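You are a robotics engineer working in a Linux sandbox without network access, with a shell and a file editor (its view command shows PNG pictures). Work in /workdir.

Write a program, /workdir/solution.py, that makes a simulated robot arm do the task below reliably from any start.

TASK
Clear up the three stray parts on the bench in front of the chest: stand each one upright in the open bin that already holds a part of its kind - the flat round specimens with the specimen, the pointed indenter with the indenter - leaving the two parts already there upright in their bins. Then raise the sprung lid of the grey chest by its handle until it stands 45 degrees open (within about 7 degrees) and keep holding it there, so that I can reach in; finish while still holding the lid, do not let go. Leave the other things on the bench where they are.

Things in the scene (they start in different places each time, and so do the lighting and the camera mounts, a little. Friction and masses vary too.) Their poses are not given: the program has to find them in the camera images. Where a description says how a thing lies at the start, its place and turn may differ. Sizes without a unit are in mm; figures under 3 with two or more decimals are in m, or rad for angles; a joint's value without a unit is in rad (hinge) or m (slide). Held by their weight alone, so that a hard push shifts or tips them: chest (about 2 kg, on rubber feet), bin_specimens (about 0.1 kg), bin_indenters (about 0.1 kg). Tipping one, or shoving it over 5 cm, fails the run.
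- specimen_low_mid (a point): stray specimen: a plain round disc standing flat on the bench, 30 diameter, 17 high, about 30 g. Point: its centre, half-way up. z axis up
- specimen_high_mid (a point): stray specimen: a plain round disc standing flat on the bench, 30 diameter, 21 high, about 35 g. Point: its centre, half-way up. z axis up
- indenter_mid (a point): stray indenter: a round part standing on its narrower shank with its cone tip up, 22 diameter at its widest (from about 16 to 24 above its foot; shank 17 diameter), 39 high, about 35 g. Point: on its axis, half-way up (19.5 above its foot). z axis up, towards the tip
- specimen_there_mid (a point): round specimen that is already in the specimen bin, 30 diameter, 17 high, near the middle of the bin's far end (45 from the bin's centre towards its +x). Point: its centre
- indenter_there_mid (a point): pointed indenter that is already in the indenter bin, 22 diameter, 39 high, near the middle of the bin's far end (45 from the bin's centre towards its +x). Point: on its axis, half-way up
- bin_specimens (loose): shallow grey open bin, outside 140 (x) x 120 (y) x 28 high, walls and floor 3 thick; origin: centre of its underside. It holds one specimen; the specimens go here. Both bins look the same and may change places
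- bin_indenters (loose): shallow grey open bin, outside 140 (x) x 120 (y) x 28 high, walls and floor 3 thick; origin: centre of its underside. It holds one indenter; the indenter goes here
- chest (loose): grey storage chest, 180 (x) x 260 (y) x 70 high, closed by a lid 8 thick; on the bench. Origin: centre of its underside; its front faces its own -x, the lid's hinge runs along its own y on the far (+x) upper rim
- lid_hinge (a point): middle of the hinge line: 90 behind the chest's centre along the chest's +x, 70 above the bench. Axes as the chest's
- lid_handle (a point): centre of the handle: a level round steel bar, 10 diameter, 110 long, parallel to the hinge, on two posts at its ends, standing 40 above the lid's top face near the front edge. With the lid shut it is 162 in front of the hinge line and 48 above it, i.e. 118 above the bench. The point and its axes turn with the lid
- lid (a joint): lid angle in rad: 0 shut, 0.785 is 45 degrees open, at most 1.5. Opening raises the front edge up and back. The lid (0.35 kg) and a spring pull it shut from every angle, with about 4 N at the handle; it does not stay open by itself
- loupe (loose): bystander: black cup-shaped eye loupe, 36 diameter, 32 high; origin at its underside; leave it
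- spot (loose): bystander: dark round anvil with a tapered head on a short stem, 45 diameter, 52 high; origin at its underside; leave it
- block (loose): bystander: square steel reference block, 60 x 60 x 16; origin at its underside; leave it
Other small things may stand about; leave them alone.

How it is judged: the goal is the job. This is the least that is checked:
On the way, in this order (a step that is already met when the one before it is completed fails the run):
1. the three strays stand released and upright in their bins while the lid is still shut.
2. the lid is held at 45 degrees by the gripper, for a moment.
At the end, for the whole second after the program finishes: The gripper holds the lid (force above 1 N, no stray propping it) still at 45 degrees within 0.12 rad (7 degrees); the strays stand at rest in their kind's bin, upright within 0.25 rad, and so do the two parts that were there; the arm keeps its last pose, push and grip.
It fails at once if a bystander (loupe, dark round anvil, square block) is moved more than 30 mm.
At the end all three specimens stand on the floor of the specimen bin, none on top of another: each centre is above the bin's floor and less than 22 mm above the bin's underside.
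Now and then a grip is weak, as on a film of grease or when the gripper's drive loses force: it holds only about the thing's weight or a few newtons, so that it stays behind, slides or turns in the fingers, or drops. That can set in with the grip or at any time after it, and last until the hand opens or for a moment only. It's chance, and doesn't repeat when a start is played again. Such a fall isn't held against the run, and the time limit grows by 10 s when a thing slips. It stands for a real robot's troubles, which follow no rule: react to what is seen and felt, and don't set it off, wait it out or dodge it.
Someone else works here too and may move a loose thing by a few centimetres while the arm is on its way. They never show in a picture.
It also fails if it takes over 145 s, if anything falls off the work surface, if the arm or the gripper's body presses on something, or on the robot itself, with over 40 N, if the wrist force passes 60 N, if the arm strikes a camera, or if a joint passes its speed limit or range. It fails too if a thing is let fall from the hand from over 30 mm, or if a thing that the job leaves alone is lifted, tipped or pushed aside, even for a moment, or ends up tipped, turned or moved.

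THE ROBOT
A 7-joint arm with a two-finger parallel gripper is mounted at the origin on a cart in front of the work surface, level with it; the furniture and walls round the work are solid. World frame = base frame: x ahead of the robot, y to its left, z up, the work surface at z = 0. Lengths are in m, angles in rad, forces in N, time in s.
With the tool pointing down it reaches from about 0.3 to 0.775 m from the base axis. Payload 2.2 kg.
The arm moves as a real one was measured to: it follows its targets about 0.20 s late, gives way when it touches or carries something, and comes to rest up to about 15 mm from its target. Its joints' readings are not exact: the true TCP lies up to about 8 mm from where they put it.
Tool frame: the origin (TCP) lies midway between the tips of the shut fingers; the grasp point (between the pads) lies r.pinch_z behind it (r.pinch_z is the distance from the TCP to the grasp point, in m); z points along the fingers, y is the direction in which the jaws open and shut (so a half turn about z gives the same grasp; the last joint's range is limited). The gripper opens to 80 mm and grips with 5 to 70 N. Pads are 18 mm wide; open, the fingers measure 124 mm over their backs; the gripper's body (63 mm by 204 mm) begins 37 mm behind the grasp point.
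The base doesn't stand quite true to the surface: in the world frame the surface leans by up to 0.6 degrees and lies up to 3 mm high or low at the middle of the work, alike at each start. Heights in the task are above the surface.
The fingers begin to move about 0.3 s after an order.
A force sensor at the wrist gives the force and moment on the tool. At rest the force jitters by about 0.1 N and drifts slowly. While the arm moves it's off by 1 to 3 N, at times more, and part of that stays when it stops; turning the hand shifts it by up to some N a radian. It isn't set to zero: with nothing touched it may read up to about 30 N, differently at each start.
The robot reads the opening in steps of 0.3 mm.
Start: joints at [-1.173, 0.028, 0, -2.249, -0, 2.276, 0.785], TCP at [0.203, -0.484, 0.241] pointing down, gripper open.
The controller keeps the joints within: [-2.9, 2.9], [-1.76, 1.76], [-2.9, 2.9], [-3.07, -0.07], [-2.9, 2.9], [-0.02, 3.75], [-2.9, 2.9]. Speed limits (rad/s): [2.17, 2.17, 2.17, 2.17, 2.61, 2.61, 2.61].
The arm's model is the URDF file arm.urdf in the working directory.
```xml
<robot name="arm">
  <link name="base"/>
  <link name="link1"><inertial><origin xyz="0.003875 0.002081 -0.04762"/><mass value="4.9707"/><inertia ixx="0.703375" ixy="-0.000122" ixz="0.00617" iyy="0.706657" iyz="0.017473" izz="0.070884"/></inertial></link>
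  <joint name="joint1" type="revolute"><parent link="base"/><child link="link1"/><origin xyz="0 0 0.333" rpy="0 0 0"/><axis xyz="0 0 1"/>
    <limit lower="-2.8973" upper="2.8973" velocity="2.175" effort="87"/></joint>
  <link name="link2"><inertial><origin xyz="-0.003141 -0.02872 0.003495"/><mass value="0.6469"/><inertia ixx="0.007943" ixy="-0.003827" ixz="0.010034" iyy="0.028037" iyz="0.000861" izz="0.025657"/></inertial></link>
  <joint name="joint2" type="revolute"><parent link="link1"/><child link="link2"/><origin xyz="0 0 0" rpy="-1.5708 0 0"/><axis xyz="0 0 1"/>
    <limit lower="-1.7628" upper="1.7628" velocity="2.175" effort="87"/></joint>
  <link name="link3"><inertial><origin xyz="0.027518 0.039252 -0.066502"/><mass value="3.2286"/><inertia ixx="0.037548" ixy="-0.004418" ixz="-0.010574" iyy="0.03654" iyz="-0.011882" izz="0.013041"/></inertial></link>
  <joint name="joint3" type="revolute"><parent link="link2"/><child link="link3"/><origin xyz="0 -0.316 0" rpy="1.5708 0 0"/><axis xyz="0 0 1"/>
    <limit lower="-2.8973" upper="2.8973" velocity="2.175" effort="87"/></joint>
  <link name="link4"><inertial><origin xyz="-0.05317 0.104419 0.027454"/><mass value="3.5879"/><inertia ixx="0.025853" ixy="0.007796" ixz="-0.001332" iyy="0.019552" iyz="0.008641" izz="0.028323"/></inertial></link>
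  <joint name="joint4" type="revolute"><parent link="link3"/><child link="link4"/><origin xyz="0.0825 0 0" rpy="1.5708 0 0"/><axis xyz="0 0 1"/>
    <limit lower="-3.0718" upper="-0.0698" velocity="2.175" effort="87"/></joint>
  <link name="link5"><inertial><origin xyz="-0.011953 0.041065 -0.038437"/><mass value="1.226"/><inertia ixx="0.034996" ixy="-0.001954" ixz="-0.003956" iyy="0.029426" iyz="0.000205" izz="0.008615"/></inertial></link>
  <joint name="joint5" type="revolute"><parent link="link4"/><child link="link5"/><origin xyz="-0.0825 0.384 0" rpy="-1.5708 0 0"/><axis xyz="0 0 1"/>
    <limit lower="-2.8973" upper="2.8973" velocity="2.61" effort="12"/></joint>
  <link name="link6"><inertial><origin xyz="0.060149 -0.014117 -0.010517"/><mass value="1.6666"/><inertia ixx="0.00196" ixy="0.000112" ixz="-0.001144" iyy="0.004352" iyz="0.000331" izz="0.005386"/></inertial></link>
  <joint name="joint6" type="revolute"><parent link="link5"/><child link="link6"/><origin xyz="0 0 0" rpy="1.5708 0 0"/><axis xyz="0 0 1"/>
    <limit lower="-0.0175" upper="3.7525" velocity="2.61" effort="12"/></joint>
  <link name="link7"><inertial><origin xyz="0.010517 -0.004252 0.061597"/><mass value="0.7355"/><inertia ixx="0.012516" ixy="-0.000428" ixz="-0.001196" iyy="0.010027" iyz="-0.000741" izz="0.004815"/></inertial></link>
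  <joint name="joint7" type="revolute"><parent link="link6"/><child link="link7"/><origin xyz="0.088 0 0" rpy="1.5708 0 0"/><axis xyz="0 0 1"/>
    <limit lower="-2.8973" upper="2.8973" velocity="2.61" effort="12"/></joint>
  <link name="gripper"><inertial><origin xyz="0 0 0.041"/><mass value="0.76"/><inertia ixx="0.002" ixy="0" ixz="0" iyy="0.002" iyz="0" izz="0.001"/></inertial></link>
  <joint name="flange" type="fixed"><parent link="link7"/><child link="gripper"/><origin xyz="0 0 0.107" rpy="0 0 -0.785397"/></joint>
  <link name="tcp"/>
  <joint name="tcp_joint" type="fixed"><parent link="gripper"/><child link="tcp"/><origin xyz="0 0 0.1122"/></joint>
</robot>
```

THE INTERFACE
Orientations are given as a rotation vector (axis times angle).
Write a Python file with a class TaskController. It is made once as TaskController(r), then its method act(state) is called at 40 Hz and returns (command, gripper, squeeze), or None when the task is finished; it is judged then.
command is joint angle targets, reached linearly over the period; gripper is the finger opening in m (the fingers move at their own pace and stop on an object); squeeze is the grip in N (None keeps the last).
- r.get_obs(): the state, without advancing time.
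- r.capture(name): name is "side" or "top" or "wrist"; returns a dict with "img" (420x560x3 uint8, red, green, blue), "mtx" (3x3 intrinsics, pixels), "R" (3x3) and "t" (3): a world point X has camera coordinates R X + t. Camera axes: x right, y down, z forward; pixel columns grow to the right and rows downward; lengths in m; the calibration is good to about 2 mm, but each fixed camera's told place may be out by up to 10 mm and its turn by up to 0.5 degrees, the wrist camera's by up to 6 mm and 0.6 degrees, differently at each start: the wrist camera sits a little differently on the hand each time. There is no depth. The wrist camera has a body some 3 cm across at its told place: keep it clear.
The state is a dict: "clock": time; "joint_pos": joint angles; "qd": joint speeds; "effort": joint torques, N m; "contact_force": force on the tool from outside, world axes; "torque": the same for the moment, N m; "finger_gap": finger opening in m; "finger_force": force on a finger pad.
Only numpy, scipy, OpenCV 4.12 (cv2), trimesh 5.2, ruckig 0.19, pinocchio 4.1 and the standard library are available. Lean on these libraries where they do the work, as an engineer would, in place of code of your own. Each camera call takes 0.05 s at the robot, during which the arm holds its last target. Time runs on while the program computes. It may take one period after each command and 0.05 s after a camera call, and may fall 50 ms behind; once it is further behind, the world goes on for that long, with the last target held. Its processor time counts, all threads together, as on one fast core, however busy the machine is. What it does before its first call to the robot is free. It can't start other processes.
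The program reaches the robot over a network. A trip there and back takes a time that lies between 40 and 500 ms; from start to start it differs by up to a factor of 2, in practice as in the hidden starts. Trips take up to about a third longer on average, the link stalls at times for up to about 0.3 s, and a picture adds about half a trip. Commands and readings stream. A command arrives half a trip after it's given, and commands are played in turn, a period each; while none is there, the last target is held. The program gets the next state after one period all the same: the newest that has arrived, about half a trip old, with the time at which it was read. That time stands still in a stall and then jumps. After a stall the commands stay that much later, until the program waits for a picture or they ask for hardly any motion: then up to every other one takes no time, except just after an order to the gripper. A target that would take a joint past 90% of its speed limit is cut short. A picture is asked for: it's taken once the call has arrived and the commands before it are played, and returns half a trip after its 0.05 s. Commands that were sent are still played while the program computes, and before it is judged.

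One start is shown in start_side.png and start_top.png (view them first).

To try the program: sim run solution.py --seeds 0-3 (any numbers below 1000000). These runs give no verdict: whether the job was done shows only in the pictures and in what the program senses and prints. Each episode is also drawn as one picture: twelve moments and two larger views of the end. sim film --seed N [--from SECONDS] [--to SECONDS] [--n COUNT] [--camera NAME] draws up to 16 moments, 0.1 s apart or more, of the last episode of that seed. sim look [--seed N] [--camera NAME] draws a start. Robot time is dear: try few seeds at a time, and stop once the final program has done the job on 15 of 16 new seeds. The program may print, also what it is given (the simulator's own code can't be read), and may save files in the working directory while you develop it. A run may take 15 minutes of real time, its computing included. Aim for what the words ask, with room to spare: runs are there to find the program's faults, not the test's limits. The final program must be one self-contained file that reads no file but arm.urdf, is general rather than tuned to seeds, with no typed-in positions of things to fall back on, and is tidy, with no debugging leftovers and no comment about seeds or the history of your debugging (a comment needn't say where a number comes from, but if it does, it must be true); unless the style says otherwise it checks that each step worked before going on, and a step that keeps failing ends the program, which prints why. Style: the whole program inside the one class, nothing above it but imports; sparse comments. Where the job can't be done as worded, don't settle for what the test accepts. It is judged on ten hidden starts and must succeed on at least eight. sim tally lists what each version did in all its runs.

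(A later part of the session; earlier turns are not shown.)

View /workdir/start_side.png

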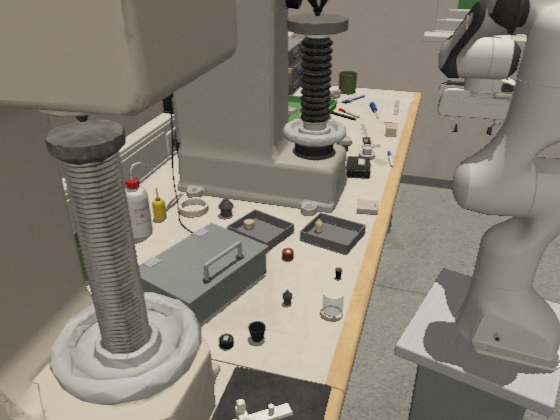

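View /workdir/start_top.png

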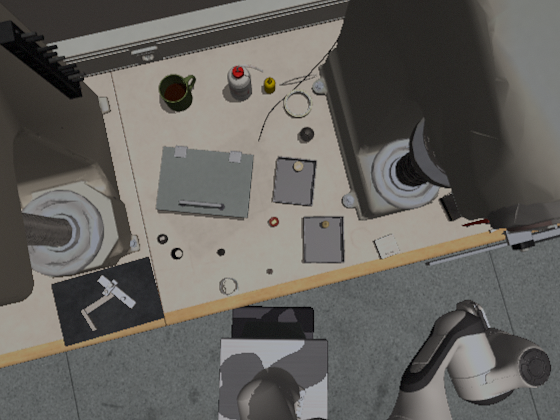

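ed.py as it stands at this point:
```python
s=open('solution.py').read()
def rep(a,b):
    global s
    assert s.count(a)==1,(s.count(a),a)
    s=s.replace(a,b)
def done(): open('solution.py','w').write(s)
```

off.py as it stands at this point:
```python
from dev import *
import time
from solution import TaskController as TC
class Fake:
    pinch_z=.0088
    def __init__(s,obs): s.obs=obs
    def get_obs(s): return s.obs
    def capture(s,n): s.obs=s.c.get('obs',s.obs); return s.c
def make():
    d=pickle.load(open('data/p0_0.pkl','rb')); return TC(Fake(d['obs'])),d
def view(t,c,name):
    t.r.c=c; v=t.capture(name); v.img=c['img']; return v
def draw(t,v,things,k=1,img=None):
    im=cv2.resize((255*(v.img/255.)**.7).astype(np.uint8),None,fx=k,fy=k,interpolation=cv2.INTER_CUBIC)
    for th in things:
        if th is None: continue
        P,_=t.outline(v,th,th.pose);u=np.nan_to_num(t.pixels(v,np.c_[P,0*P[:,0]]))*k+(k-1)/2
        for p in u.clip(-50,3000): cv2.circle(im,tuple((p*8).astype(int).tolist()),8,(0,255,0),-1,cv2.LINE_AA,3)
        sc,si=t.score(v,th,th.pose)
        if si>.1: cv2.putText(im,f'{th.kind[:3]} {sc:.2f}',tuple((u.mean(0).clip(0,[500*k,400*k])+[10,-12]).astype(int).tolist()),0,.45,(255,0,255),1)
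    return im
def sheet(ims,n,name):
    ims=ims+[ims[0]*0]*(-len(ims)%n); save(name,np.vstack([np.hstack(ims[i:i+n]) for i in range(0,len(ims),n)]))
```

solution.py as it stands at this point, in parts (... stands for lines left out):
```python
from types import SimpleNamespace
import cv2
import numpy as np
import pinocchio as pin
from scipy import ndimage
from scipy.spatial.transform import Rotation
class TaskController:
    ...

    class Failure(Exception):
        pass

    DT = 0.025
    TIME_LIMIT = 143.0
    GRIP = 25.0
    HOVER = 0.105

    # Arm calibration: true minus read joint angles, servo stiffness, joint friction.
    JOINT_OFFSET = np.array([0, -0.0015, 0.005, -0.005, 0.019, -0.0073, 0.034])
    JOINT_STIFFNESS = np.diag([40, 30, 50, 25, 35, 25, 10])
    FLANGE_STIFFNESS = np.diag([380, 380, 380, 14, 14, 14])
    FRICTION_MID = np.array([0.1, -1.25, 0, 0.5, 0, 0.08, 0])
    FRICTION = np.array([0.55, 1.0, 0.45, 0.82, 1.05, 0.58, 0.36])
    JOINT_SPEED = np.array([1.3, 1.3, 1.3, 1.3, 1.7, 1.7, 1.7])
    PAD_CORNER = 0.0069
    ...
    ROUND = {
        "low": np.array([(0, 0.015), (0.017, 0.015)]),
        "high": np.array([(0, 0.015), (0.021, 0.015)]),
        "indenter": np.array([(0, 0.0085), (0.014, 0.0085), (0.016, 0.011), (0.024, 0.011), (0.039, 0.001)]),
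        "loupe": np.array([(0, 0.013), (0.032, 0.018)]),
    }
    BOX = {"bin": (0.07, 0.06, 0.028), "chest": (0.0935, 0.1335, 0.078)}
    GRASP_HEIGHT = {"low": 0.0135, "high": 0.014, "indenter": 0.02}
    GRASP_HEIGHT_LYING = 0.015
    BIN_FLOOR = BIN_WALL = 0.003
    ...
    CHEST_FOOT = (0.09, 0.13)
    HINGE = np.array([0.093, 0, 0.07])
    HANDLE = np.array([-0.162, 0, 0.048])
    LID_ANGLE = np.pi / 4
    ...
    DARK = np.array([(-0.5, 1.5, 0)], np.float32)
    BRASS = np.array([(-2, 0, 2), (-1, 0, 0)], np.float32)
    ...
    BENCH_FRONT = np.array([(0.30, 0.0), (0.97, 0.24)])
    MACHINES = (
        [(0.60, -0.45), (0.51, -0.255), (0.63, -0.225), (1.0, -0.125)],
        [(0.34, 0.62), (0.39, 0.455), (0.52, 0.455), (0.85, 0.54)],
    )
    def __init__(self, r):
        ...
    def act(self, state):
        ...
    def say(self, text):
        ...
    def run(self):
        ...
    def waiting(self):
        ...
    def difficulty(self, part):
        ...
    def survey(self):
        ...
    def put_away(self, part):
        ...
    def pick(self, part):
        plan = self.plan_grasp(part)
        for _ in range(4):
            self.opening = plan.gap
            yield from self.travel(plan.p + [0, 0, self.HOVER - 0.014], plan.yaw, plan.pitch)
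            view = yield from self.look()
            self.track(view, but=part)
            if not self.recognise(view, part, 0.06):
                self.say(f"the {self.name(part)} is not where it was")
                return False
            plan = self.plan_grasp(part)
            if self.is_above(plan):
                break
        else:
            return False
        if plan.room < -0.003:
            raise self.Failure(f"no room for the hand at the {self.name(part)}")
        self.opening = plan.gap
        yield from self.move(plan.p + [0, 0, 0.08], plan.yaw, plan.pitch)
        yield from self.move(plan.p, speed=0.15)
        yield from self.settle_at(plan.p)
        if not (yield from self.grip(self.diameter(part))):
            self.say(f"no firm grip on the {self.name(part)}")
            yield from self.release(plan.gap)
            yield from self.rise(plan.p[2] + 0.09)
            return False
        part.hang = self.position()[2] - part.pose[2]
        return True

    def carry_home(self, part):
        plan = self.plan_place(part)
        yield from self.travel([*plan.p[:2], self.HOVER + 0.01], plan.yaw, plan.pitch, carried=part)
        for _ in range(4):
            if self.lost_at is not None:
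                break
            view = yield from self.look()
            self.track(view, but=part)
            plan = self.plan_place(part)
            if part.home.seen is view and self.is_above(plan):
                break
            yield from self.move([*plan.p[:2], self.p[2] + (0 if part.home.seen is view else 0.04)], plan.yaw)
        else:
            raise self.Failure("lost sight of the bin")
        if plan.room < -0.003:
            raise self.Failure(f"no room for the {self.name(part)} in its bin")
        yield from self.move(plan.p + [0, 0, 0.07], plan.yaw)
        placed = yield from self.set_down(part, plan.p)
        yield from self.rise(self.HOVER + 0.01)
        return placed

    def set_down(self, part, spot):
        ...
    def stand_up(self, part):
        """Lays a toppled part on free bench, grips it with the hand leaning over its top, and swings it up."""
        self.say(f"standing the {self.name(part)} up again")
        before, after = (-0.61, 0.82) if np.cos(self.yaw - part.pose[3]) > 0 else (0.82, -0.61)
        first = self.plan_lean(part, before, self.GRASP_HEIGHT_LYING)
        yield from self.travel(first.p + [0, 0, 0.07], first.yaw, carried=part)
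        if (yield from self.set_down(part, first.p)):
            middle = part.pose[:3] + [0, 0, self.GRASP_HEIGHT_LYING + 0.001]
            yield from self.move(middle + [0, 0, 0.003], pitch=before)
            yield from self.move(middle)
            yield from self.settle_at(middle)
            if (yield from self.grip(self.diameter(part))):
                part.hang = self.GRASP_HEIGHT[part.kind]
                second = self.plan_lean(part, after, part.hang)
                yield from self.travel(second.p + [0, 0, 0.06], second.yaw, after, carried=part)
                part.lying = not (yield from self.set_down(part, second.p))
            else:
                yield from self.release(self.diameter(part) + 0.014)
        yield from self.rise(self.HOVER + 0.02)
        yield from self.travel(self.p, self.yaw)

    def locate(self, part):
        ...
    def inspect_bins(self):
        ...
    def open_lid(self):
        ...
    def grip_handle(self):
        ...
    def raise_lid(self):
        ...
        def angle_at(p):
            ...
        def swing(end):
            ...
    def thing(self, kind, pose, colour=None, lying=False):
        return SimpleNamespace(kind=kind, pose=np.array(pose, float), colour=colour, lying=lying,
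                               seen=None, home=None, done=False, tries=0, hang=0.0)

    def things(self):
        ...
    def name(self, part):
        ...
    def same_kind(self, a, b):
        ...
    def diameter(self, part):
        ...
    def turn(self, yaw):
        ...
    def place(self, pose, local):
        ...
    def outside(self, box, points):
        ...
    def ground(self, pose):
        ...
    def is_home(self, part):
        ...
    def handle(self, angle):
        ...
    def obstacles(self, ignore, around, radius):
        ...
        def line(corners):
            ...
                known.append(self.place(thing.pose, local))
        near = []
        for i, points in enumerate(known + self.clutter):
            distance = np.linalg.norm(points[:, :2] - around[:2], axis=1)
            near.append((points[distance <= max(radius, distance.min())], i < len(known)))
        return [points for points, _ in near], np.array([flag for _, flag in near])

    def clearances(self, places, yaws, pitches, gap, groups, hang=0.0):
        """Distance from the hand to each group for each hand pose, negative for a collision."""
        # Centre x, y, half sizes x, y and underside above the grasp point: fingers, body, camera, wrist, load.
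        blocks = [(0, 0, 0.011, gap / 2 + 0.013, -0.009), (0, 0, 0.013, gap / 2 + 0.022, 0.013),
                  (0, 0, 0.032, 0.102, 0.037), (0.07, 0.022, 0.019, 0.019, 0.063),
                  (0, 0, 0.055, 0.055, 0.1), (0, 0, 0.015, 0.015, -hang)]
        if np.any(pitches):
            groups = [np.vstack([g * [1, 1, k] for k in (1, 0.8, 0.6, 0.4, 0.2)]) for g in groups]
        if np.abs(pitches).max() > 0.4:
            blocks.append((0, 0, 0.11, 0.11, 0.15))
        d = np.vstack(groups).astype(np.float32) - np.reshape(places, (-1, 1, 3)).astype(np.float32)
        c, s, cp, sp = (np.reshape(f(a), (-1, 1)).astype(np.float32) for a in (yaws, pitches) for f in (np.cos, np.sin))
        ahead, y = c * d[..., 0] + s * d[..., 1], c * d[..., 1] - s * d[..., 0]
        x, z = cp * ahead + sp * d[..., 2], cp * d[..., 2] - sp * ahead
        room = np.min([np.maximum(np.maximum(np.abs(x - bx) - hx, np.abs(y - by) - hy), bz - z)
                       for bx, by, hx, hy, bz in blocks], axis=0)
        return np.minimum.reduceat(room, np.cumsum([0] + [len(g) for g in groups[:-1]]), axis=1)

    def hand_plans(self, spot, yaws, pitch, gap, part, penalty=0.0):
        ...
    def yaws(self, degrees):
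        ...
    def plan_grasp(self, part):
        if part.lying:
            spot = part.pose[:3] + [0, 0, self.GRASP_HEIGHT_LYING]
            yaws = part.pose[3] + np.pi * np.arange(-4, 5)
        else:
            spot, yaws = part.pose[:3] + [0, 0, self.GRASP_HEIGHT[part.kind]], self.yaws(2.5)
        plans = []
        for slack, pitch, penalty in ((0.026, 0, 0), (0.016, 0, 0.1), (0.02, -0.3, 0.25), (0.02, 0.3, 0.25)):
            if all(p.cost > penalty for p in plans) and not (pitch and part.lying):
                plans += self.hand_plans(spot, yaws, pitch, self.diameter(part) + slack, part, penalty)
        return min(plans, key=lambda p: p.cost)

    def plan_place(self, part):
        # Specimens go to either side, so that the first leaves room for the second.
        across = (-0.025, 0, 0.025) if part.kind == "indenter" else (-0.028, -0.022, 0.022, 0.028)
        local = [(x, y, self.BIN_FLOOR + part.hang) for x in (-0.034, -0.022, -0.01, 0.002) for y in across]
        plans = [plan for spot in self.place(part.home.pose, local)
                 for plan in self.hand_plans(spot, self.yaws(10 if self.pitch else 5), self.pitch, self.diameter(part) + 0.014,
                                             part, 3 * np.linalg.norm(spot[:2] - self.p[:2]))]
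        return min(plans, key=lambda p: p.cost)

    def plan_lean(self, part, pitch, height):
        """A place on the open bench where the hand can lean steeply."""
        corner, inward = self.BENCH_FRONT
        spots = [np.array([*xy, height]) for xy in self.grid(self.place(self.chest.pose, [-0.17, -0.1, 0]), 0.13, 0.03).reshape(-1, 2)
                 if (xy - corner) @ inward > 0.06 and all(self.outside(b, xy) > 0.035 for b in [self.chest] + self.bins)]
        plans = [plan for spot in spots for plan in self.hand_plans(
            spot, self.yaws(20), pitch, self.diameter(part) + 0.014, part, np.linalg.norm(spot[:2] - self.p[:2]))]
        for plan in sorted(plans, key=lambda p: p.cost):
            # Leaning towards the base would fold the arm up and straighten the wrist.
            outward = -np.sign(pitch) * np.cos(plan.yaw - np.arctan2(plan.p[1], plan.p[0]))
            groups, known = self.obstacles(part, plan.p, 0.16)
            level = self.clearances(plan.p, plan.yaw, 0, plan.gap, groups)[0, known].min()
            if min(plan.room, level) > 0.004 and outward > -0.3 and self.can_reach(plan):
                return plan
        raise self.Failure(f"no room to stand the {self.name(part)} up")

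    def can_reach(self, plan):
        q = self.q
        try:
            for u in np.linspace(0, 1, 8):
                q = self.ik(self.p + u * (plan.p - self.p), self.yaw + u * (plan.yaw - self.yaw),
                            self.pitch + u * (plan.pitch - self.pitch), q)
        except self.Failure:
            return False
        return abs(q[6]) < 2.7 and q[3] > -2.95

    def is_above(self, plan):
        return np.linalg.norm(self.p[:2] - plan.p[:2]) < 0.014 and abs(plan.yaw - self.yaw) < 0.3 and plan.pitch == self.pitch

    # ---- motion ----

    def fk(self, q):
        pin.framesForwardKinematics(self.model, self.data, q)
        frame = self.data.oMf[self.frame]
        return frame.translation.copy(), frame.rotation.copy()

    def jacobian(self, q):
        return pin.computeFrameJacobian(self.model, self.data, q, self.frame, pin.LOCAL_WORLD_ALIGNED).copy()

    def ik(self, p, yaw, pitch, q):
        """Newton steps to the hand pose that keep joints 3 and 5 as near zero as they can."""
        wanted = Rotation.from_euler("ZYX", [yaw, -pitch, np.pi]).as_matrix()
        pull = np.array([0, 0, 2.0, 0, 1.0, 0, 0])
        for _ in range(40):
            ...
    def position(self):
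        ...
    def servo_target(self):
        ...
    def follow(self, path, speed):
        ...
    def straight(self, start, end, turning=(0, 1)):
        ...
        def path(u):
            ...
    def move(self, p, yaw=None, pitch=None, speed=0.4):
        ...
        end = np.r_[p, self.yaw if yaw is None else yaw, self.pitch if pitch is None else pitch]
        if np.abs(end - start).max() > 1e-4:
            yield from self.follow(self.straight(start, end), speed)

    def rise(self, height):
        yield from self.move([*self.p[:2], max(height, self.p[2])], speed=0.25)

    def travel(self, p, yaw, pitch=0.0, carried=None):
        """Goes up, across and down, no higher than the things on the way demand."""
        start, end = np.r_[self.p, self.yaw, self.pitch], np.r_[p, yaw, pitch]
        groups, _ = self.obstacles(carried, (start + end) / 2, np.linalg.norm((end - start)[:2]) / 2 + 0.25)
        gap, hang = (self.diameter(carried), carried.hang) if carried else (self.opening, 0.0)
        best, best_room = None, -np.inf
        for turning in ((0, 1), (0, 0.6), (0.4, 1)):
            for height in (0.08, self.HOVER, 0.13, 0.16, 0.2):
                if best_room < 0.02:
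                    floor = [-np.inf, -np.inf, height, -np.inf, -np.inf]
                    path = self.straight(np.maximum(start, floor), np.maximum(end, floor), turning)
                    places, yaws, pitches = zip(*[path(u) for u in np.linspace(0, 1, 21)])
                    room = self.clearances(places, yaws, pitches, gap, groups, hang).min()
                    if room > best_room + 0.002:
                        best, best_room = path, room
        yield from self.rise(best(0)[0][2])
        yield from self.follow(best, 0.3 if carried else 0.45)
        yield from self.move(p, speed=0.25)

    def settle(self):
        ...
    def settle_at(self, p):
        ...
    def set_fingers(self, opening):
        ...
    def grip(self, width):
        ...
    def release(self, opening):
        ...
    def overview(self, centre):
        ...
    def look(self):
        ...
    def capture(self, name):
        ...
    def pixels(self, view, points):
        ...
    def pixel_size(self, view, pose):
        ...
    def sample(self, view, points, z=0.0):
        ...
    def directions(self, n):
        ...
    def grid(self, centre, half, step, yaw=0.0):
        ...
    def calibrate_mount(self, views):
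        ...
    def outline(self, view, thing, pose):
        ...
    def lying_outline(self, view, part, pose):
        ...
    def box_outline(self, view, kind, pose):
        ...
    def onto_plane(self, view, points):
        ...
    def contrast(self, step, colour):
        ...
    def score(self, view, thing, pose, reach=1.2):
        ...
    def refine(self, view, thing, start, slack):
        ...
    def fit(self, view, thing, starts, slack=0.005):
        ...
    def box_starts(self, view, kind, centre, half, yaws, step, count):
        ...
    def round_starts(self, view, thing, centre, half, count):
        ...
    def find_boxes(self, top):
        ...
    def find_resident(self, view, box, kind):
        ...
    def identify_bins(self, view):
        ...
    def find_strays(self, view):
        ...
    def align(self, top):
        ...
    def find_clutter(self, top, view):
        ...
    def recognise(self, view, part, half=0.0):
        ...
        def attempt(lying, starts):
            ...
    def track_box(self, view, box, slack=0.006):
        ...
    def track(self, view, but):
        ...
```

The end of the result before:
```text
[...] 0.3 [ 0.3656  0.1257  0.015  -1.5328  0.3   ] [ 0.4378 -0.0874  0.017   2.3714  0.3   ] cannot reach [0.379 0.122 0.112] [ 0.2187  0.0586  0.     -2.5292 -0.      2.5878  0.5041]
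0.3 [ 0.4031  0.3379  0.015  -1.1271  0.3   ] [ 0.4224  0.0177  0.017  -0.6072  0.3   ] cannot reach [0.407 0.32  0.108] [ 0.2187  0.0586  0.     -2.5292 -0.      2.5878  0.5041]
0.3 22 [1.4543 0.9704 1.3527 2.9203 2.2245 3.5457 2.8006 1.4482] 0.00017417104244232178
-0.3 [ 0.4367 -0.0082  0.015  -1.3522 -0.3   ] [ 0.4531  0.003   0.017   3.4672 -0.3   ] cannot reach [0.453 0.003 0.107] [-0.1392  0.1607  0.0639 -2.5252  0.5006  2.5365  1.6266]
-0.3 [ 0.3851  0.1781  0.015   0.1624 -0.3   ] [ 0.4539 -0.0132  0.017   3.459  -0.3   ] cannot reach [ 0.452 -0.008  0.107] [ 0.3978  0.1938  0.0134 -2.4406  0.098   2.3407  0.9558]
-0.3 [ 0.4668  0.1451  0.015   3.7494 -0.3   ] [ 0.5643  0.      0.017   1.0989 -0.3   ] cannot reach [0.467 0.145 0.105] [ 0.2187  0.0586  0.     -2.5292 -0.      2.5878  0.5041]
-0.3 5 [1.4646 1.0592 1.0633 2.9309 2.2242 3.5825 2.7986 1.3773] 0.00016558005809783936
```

```bash
cd /workdir; python3 - <<'E'
from ed import *
rep("plan.p + [0, 0, self.HOVER - 0.014], plan.yaw, plan.pitch)","plan.p + [0, 0, self.LIFT], plan.yaw)")
rep("    HOVER = 0.105\n","    LIFT = 0.09\n    HOVER = 0.11\n")
rep('''        yield from self.move(plan.p + [0, 0, 0.08], plan.yaw, plan.pitch)
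        yield from self.move(plan.p, speed=0.15)
''','''        yield from self.line_up(plan)
        yield from self.move(plan.p, speed=0.15)
''')
rep('''            yield from self.rise(plan.p[2] + 0.09)
            return False
        part.hang = self.position()[2] - part.pose[2]
''','''            yield from self.withdraw()
            return False
        part.hang, part.pitch = self.position()[2] - part.pose[2], plan.pitch
''')
rep("tries=0, hang=0.0)","tries=0, hang=0.0, pitch=0.0)")
rep("self.HOVER + 0.01], plan.yaw, plan.pitch, carried=part)","self.HOVER], plan.yaw, carried=part)")
rep('''        yield from self.move(plan.p + [0, 0, 0.07], plan.yaw)
        placed = yield from self.set_down(part, plan.p)
        yield from self.rise(self.HOVER + 0.01)
''','''        yield from self.line_up(plan)
        placed = yield from self.set_down(part, plan.p)
        yield from self.withdraw()
''')
rep('''        yield from self.travel(first.p + [0, 0, 0.07], first.yaw, carried=part)
''','''        yield from self.travel(first.p + [0, 0, self.LIFT], first.yaw, carried=part)
''')
rep('''                yield from self.travel(second.p + [0, 0, 0.06], second.yaw, after, carried=part)
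''','''                yield from self.travel(second.p + [0, 0, self.LIFT], second.yaw, carried=part)
                yield from self.line_up(second)
''')
rep('''        yield from self.rise(self.HOVER + 0.02)
        yield from self.travel(self.p, self.yaw)
''','''        yield from self.withdraw()
''')
rep('''        plans = []
        for slack, pitch, penalty in ((0.026, 0, 0), (0.016, 0, 0.1), (0.02, -0.3, 0.25), (0.02, 0.3, 0.25)):''','''        plans = []
        for slack, pitch, penalty in ((0.026, 0, 0), (0.016, 0, 0.1), (0.02, -0.3, 0.35), (0.02, 0.3, 0.35)):''')
rep('''pitch, self.diameter(part) + slack, part, penalty)
        return min(plans, key=lambda p: p.cost)
''','''pitch, self.diameter(part) + slack, part, penalty)
        return self.best_plan(plans)
''')
rep('''                 for plan in self.hand_plans(spot, self.yaws(10 if self.pitch else 5), self.pitch, self.diameter(part) + 0.014,
                                             part, 3 * np.linalg.norm(spot[:2] - self.p[:2]))]
        return min(plans, key=lambda p: p.cost)
''','''                 for plan in self.hand_plans(spot, self.yaws(6), part.pitch, self.diameter(part) + 0.014, part,
                                             3 * np.linalg.norm(spot[:2] - self.p[:2]))]
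        return self.best_plan(plans)
''')
a=s.index("    def plan_lean");b=s.index("    # ---- motion")
rep(s[a:b],'''    def plan_lean(self, part, pitch, height):
        """A place on the open bench where the hand has room both level and leaning steeply."""
        corner, inward = self.BENCH_FRONT
        gap, plans = self.diameter(part) + 0.014, []
        for xy in self.grid(self.place(self.chest.pose, [-0.17, -0.1, 0]), 0.16, 0.03).reshape(-1, 2):
            if (xy - corner) @ inward > 0.06 and all(self.outside(b, xy) > 0.035 for b in [self.chest] + self.bins):
                level, leaning = (self.hand_plans(np.r_[xy, height], self.yaws(15), a, gap, part) for a in (0, pitch))
                for upright, plan in zip(level, leaning):
                    plan.cost += upright.cost + np.linalg.norm(xy - self.p[:2])
                    if min(plan.room, upright.room) > 0.004:
                        plans.append(plan)
        return self.best_plan(plans)

    def best_plan(self, plans):
        for plan in sorted(plans, key=lambda p: p.cost)[:150]:
            if not plan.pitch or self.can_lean(plan):
                return plan
        raise self.Failure("no pose of the hand fits")

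    def can_lean(self, plan):
        """Whether the hand can lean and descend without the wrist flipping or the arm folding up."""
        heading = np.arctan2(plan.p[1], plan.p[0])
        above = plan.p + [0, 0, self.LIFT]
        steps = [(above, plan.yaw, u * plan.pitch) for u in np.linspace(0, 1, 9)]
        steps += [(p, plan.yaw, plan.pitch) for p in np.linspace(above, plan.p - [0, 0, 0.01], 7)]
        qs = [np.array([heading, 0.3, 0, -2.2, 0, 2.5, heading + np.pi / 4 - plan.yaw])]
        try:
            for step in steps:
                qs.append(self.ik(*step, qs[-1]))
        except self.Failure:
            return False
        qs = np.array(qs[1:])
        return (np.abs(np.diff(qs, axis=0)).max() < 0.3 and qs[:, 3].min() > -2.9
                and np.all(np.abs(qs[:, [2, 4, 6]]) < [0.8, 1.4, 2.7]))

    def is_above(self, plan):
        return np.linalg.norm(self.p[:2] - plan.p[:2]) < 0.014 and abs(plan.yaw - self.yaw) < 0.3

''')
rep('''    def travel(self, p, yaw, pitch=0.0, carried=None):
        """Goes up, across and down, no higher than the things on the way demand."""
        start, end = np.r_[self.p, self.yaw, self.pitch], np.r_[p, yaw, pitch]
''','''    def line_up(self, plan):
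        yield from self.move(plan.p + [0, 0, self.LIFT], plan.yaw)
        yield from self.move(self.p, pitch=plan.pitch)

    def withdraw(self):
        yield from self.rise(self.ground(self.p) + self.HOVER)
        yield from self.move(self.p, pitch=0)

    def travel(self, p, yaw, carried=None):
        """Goes up, across and down with the hand level, no higher than the things on the way demand."""
        if self.pitch:
            yield from self.withdraw()
        start, end = np.r_[self.p, self.yaw, 0], np.r_[p, yaw, 0]
''')
rep('''                    places, yaws, pitches = zip(*[path(u) for u in np.linspace(0, 1, 21)])
                    room = self.clearances(places, yaws, pitches, gap, groups, hang).min()''','''                    places, yaws, _ = zip(*[path(u) for u in np.linspace(0, 1, 21)])
                    room = self.clearances(places, yaws, 0, gap, groups, hang).min()''')
rep("def clearances(self, places, yaws, pitches, gap","def clearances(self, places, yaws, pitch, gap")
rep("        if np.any(pitches):","        if pitch:")
rep("if np.abs(pitches).max() > 0.4:","if abs(pitch) > 0.4:")
rep("for a in (yaws, pitches) for f","for a in (yaws, pitch) for f")
rep('''        yield from self.move(p, speed=0.25)
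''','''        yield from self.move(p, speed=0.25)
''')
done()
E
cat > t9.py <<'E'
from off import *
import glob
for d in sorted(glob.glob('rec/*'))[1:]:
    fs=sorted(glob.glob(d+'/*.pkl'))
    if len(fs)<3: continue
    C=[pickle.load(open(f,'rb')) for f in fs[:3]];t,_=make()
    top=view(t,C[0],'top');t.find_boxes(top);a=view(t,C[1],'wrist');b=view(t,C[2],'wrist');t.calibrate_mount([a,b])
    for x in [t.chest]+t.bins:t.track_box(a,x,.02)
    t.track_box(b,t.chest,.02);res=t.identify_bins(a);t.find_strays(b);e=top.eye.copy();t.align(top);t.find_clutter(top,b)
    for p in t.parts:p.home=next(r.home for r in res if t.same_kind(r,p))
    t.parts+=res;t.yaw=0;t.p=np.array([.45,.1,.1]);print(d,len(t.parts),len(t.others),(top.eye-e)*1000,[c.mean(0).round(3).tolist() for c in t.clutter if np.hypot(*(c.mean(0)[:2]-[.31,.13]))<.05])
    f=lambda p:f'{p.p[:2].round(2)} y{p.yaw:.1f} p{p.pitch} r{1000*p.room:.0f} c{p.cost:.2f}'
    for p in t.parts[:3]:
        g=t.plan_grasp(p);p.pitch=g.pitch;p.hang=.014
        if g.pitch or g.room<.008: print('   ',f(g),'->',f(t.plan_place(p)))
    ind=next(p for p in t.parts if p.kind=='indenter');t.parts=[ind]+res
    for pitch in (-.61,.82):
        t0=time.time()
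        try:print('      lean',f(t.plan_lean(ind,pitch,.015)),round(time.time()-t0,2))
        except t.Failure as e:print('      lean',pitch,e)
E
python3 t9.py
```

```text
rec/215091_963 5 1 [-5.1913  0.9616  0.    ] [[0.309, 0.133, 0.07]]
      lean [0.31 0.23] y1.8 p-0.61 r17 c0.32 0.11
      lean [0.37 0.08] y2.4 p0.82 r5 c1.66 0.21
rec/215206_2182 5 1 [ 5.6723 -1.9382  0.    ] [[0.311, 0.126, 0.07]]
      lean [0.31 0.23] y1.8 p-0.61 r20 c0.30 0.11
      lean [ 0.37 -0.01] y1.6 p0.82 r6 c1.14 0.18
rec/215206_294 5 1 [  6.9451 -11.3876   0.    ] [[0.303, 0.142, 0.07]]
      lean [0.44 0.2 ] y-1.3 p-0.61 r22 c0.18 0.15
      lean [0.41 0.14] y2.4 p0.82 r8 c1.12 0.22
rec/215206_71 5 1 [-7.1914 -5.3267  0.    ] [[0.307, 0.123, 0.07]]
    [0.41 0.14] y2.9 p0 r1 c4.70 -> [ 0.59 -0.07] y-1.5 p0 r12 c0.86
      lean [ 0.42 -0.01] y-1.8 p-0.61 r7 c0.96 0.08
      lean [ 0.39 -0.01] y1.6 p0.82 r6 c2.86 0.15
rec/215206_885 5 1 [-0.3266 11.4305  0.    ] [[0.311, 0.136, 0.07]]
      lean [0.31 0.22] y1.8 p-0.61 r19 c0.30 0.13
      lean [ 0.49 -0.02] y3.1 p0.82 r8 c0.74 0.15
rec/215336_123 5 1 [10.9593  7.2956  0.    ] [[0.298, 0.122, 0.07], [0.342, 0.101, 0.035]]
      lean [ 0.38 -0.02] y-1.6 p-0.61 r9 c1.23 0.14
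      lean [ 0.38 -0.02] y1.6 p0.82 r5 c1.89 0.15
rec/215336_1776 5 0 [  7.5445 -11.299    0.    ] []
      lean [0.35 0.16] y-0.8 p-0.61 r30 c0.16 0.16
      lean [0.41 0.19] y2.1 p0.82 r10 c0.51 0.24
rec/215336_2097 5 1 [ 1.7342 12.3599  0.    ] [[0.312, 0.151, 0.07]]
      lean [0.42 0.06] y-0.8 p-0.61 r18 c0.19 0.17
      lean [ 0.48 -0.  ] y3.1 p0.82 r5 c1.15 0.2
rec/215336_2575 5 1 [-4.0508  4.5153  0.    ] [[0.305, 0.097, 0.07]]
      lean [0.31 0.28] y2.4 p-0.61 r38 c0.37 0.17
      lean [0.4  0.07] y2.6 p0.82 r6 c1.65 0.24
rec/216198_138 5 1 [-0.1432 -4.7259  0.    ] [[0.312, 0.14, 0.07]]
      lean [0.36 0.09] y-0.8 p-0.61 r20 c0.38 0.16
      lean [0.39 0.06] y1.6 p0.82 r7 c0.82 0.19
rec/216198_2066 5 1 [-6.6586 12.3088  0.    ] [[0.314, 0.132, 0.07]]
    [0.45 0.19] y3.1 p0 r-2 c4.72 -> [ 0.61 -0.02] y-1.6 p0 r10 c0.82
    [0.45 0.24] y3.1 p0 r7 c0.83 -> [ 0.41 -0.14] y0.9 p0 r12 c0.87
      lean [ 0.39 -0.02] y-1.6 p-0.61 r7 c0.79 0.15
      lean [0.42 0.01] y1.3 p0.82 r5 c1.00 0.15
rec/216199_385 5 1 [-10.5066  -0.747    0.    ] [[0.298, 0.107, 0.07]]
    [0.48 0.16] y2.9 p-0.3 r18 c0.44 -> [ 0.41 -0.14] y1.3 p-0.3 r12 c0.94
    [ 0.51 -0.01] y0.6 p0.3 r5 c1.19 -> [ 0.41 -0.14] y1.4 p0.3 r11 c0.99
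      lean [0.44 0.23] y2.4 p-0.61 r18 c0.27 0.11
      lean 0.82 no pose of the hand fits
rec/216199_454 5 1 [-1.4539 -4.2496  0.    ] [[0.307, 0.137, 0.07]]
    [0.48 0.17] y2.9 p-0.3 r18 c0.45 -> [ 0.43 -0.13] y0.3 p-0.3 r12 c0.83
      lean [0.41 0.05] y-0.8 p-0.61 r16 c0.34 0.16
      lean [0.38 0.08] y2.4 p0.82 r8 c1.79 0.24
rec/216337_138 5 1 [-0.1232 -4.7331  0.    ] [[0.312, 0.14, 0.07]]
      lean [0.36 0.09] y-0.8 p-0.61 r21 c0.38 0.15
      lean [0.39 0.06] y1.6 p0.82 r5 c0.94 0.19
rec/216337_385 5 1 [-10.4459  -0.7612   0.    ] [[0.298, 0.107, 0.07]]
    [0.48 0.16] y2.9 p-0.3 r18 c0.44 -> [ 0.41 -0.14] y1.3 p-0.3 r12 c0.94
    [ 0.51 -0.01] y0.6 p0.3 r5 c1.19 -> [ 0.41 -0.14] y1.4 p0.3 r11 c0.99
      lean [0.44 0.23] y2.4 p-0.61 r18 c0.27 0.11
      lean 0.82 no pose of the hand fits
rec/216337_454 5 1 [-1.4368 -4.2568  0.    ] [[0.307, 0.136, 0.07]]
    [0.48 0.17] y2.9 p-0.3 r18 c0.45 -> [ 0.43 -0.13] y0.3 p-0.3 r12 c0.83
      lean [0.41 0.05] y-0.8 p-0.61 r16 c0.35 0.16
      lean [0.38 0.08] y2.4 p0.82 r8 c1.79 0.24
rec/216338_2066 5 1 [-6.5574 12.2539  0.    ] [[0.314, 0.134, 0.07]]
    [0.45 0.19] y3.1 p0 r-2 c4.71 -> [ 0.61 -0.02] y-1.6 p0 r10 c0.82
    [0.45 0.24] y3.1 p0 r7 c0.83 -> [ 0.41 -0.14] y0.9 p0 r12 c0.87
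      lean [0.33 0.22] y2.1 p-0.61 r19 c0.73 0.15
      lean [0.42 0.01] y1.3 p0.82 r5 c1.00 0.15
```

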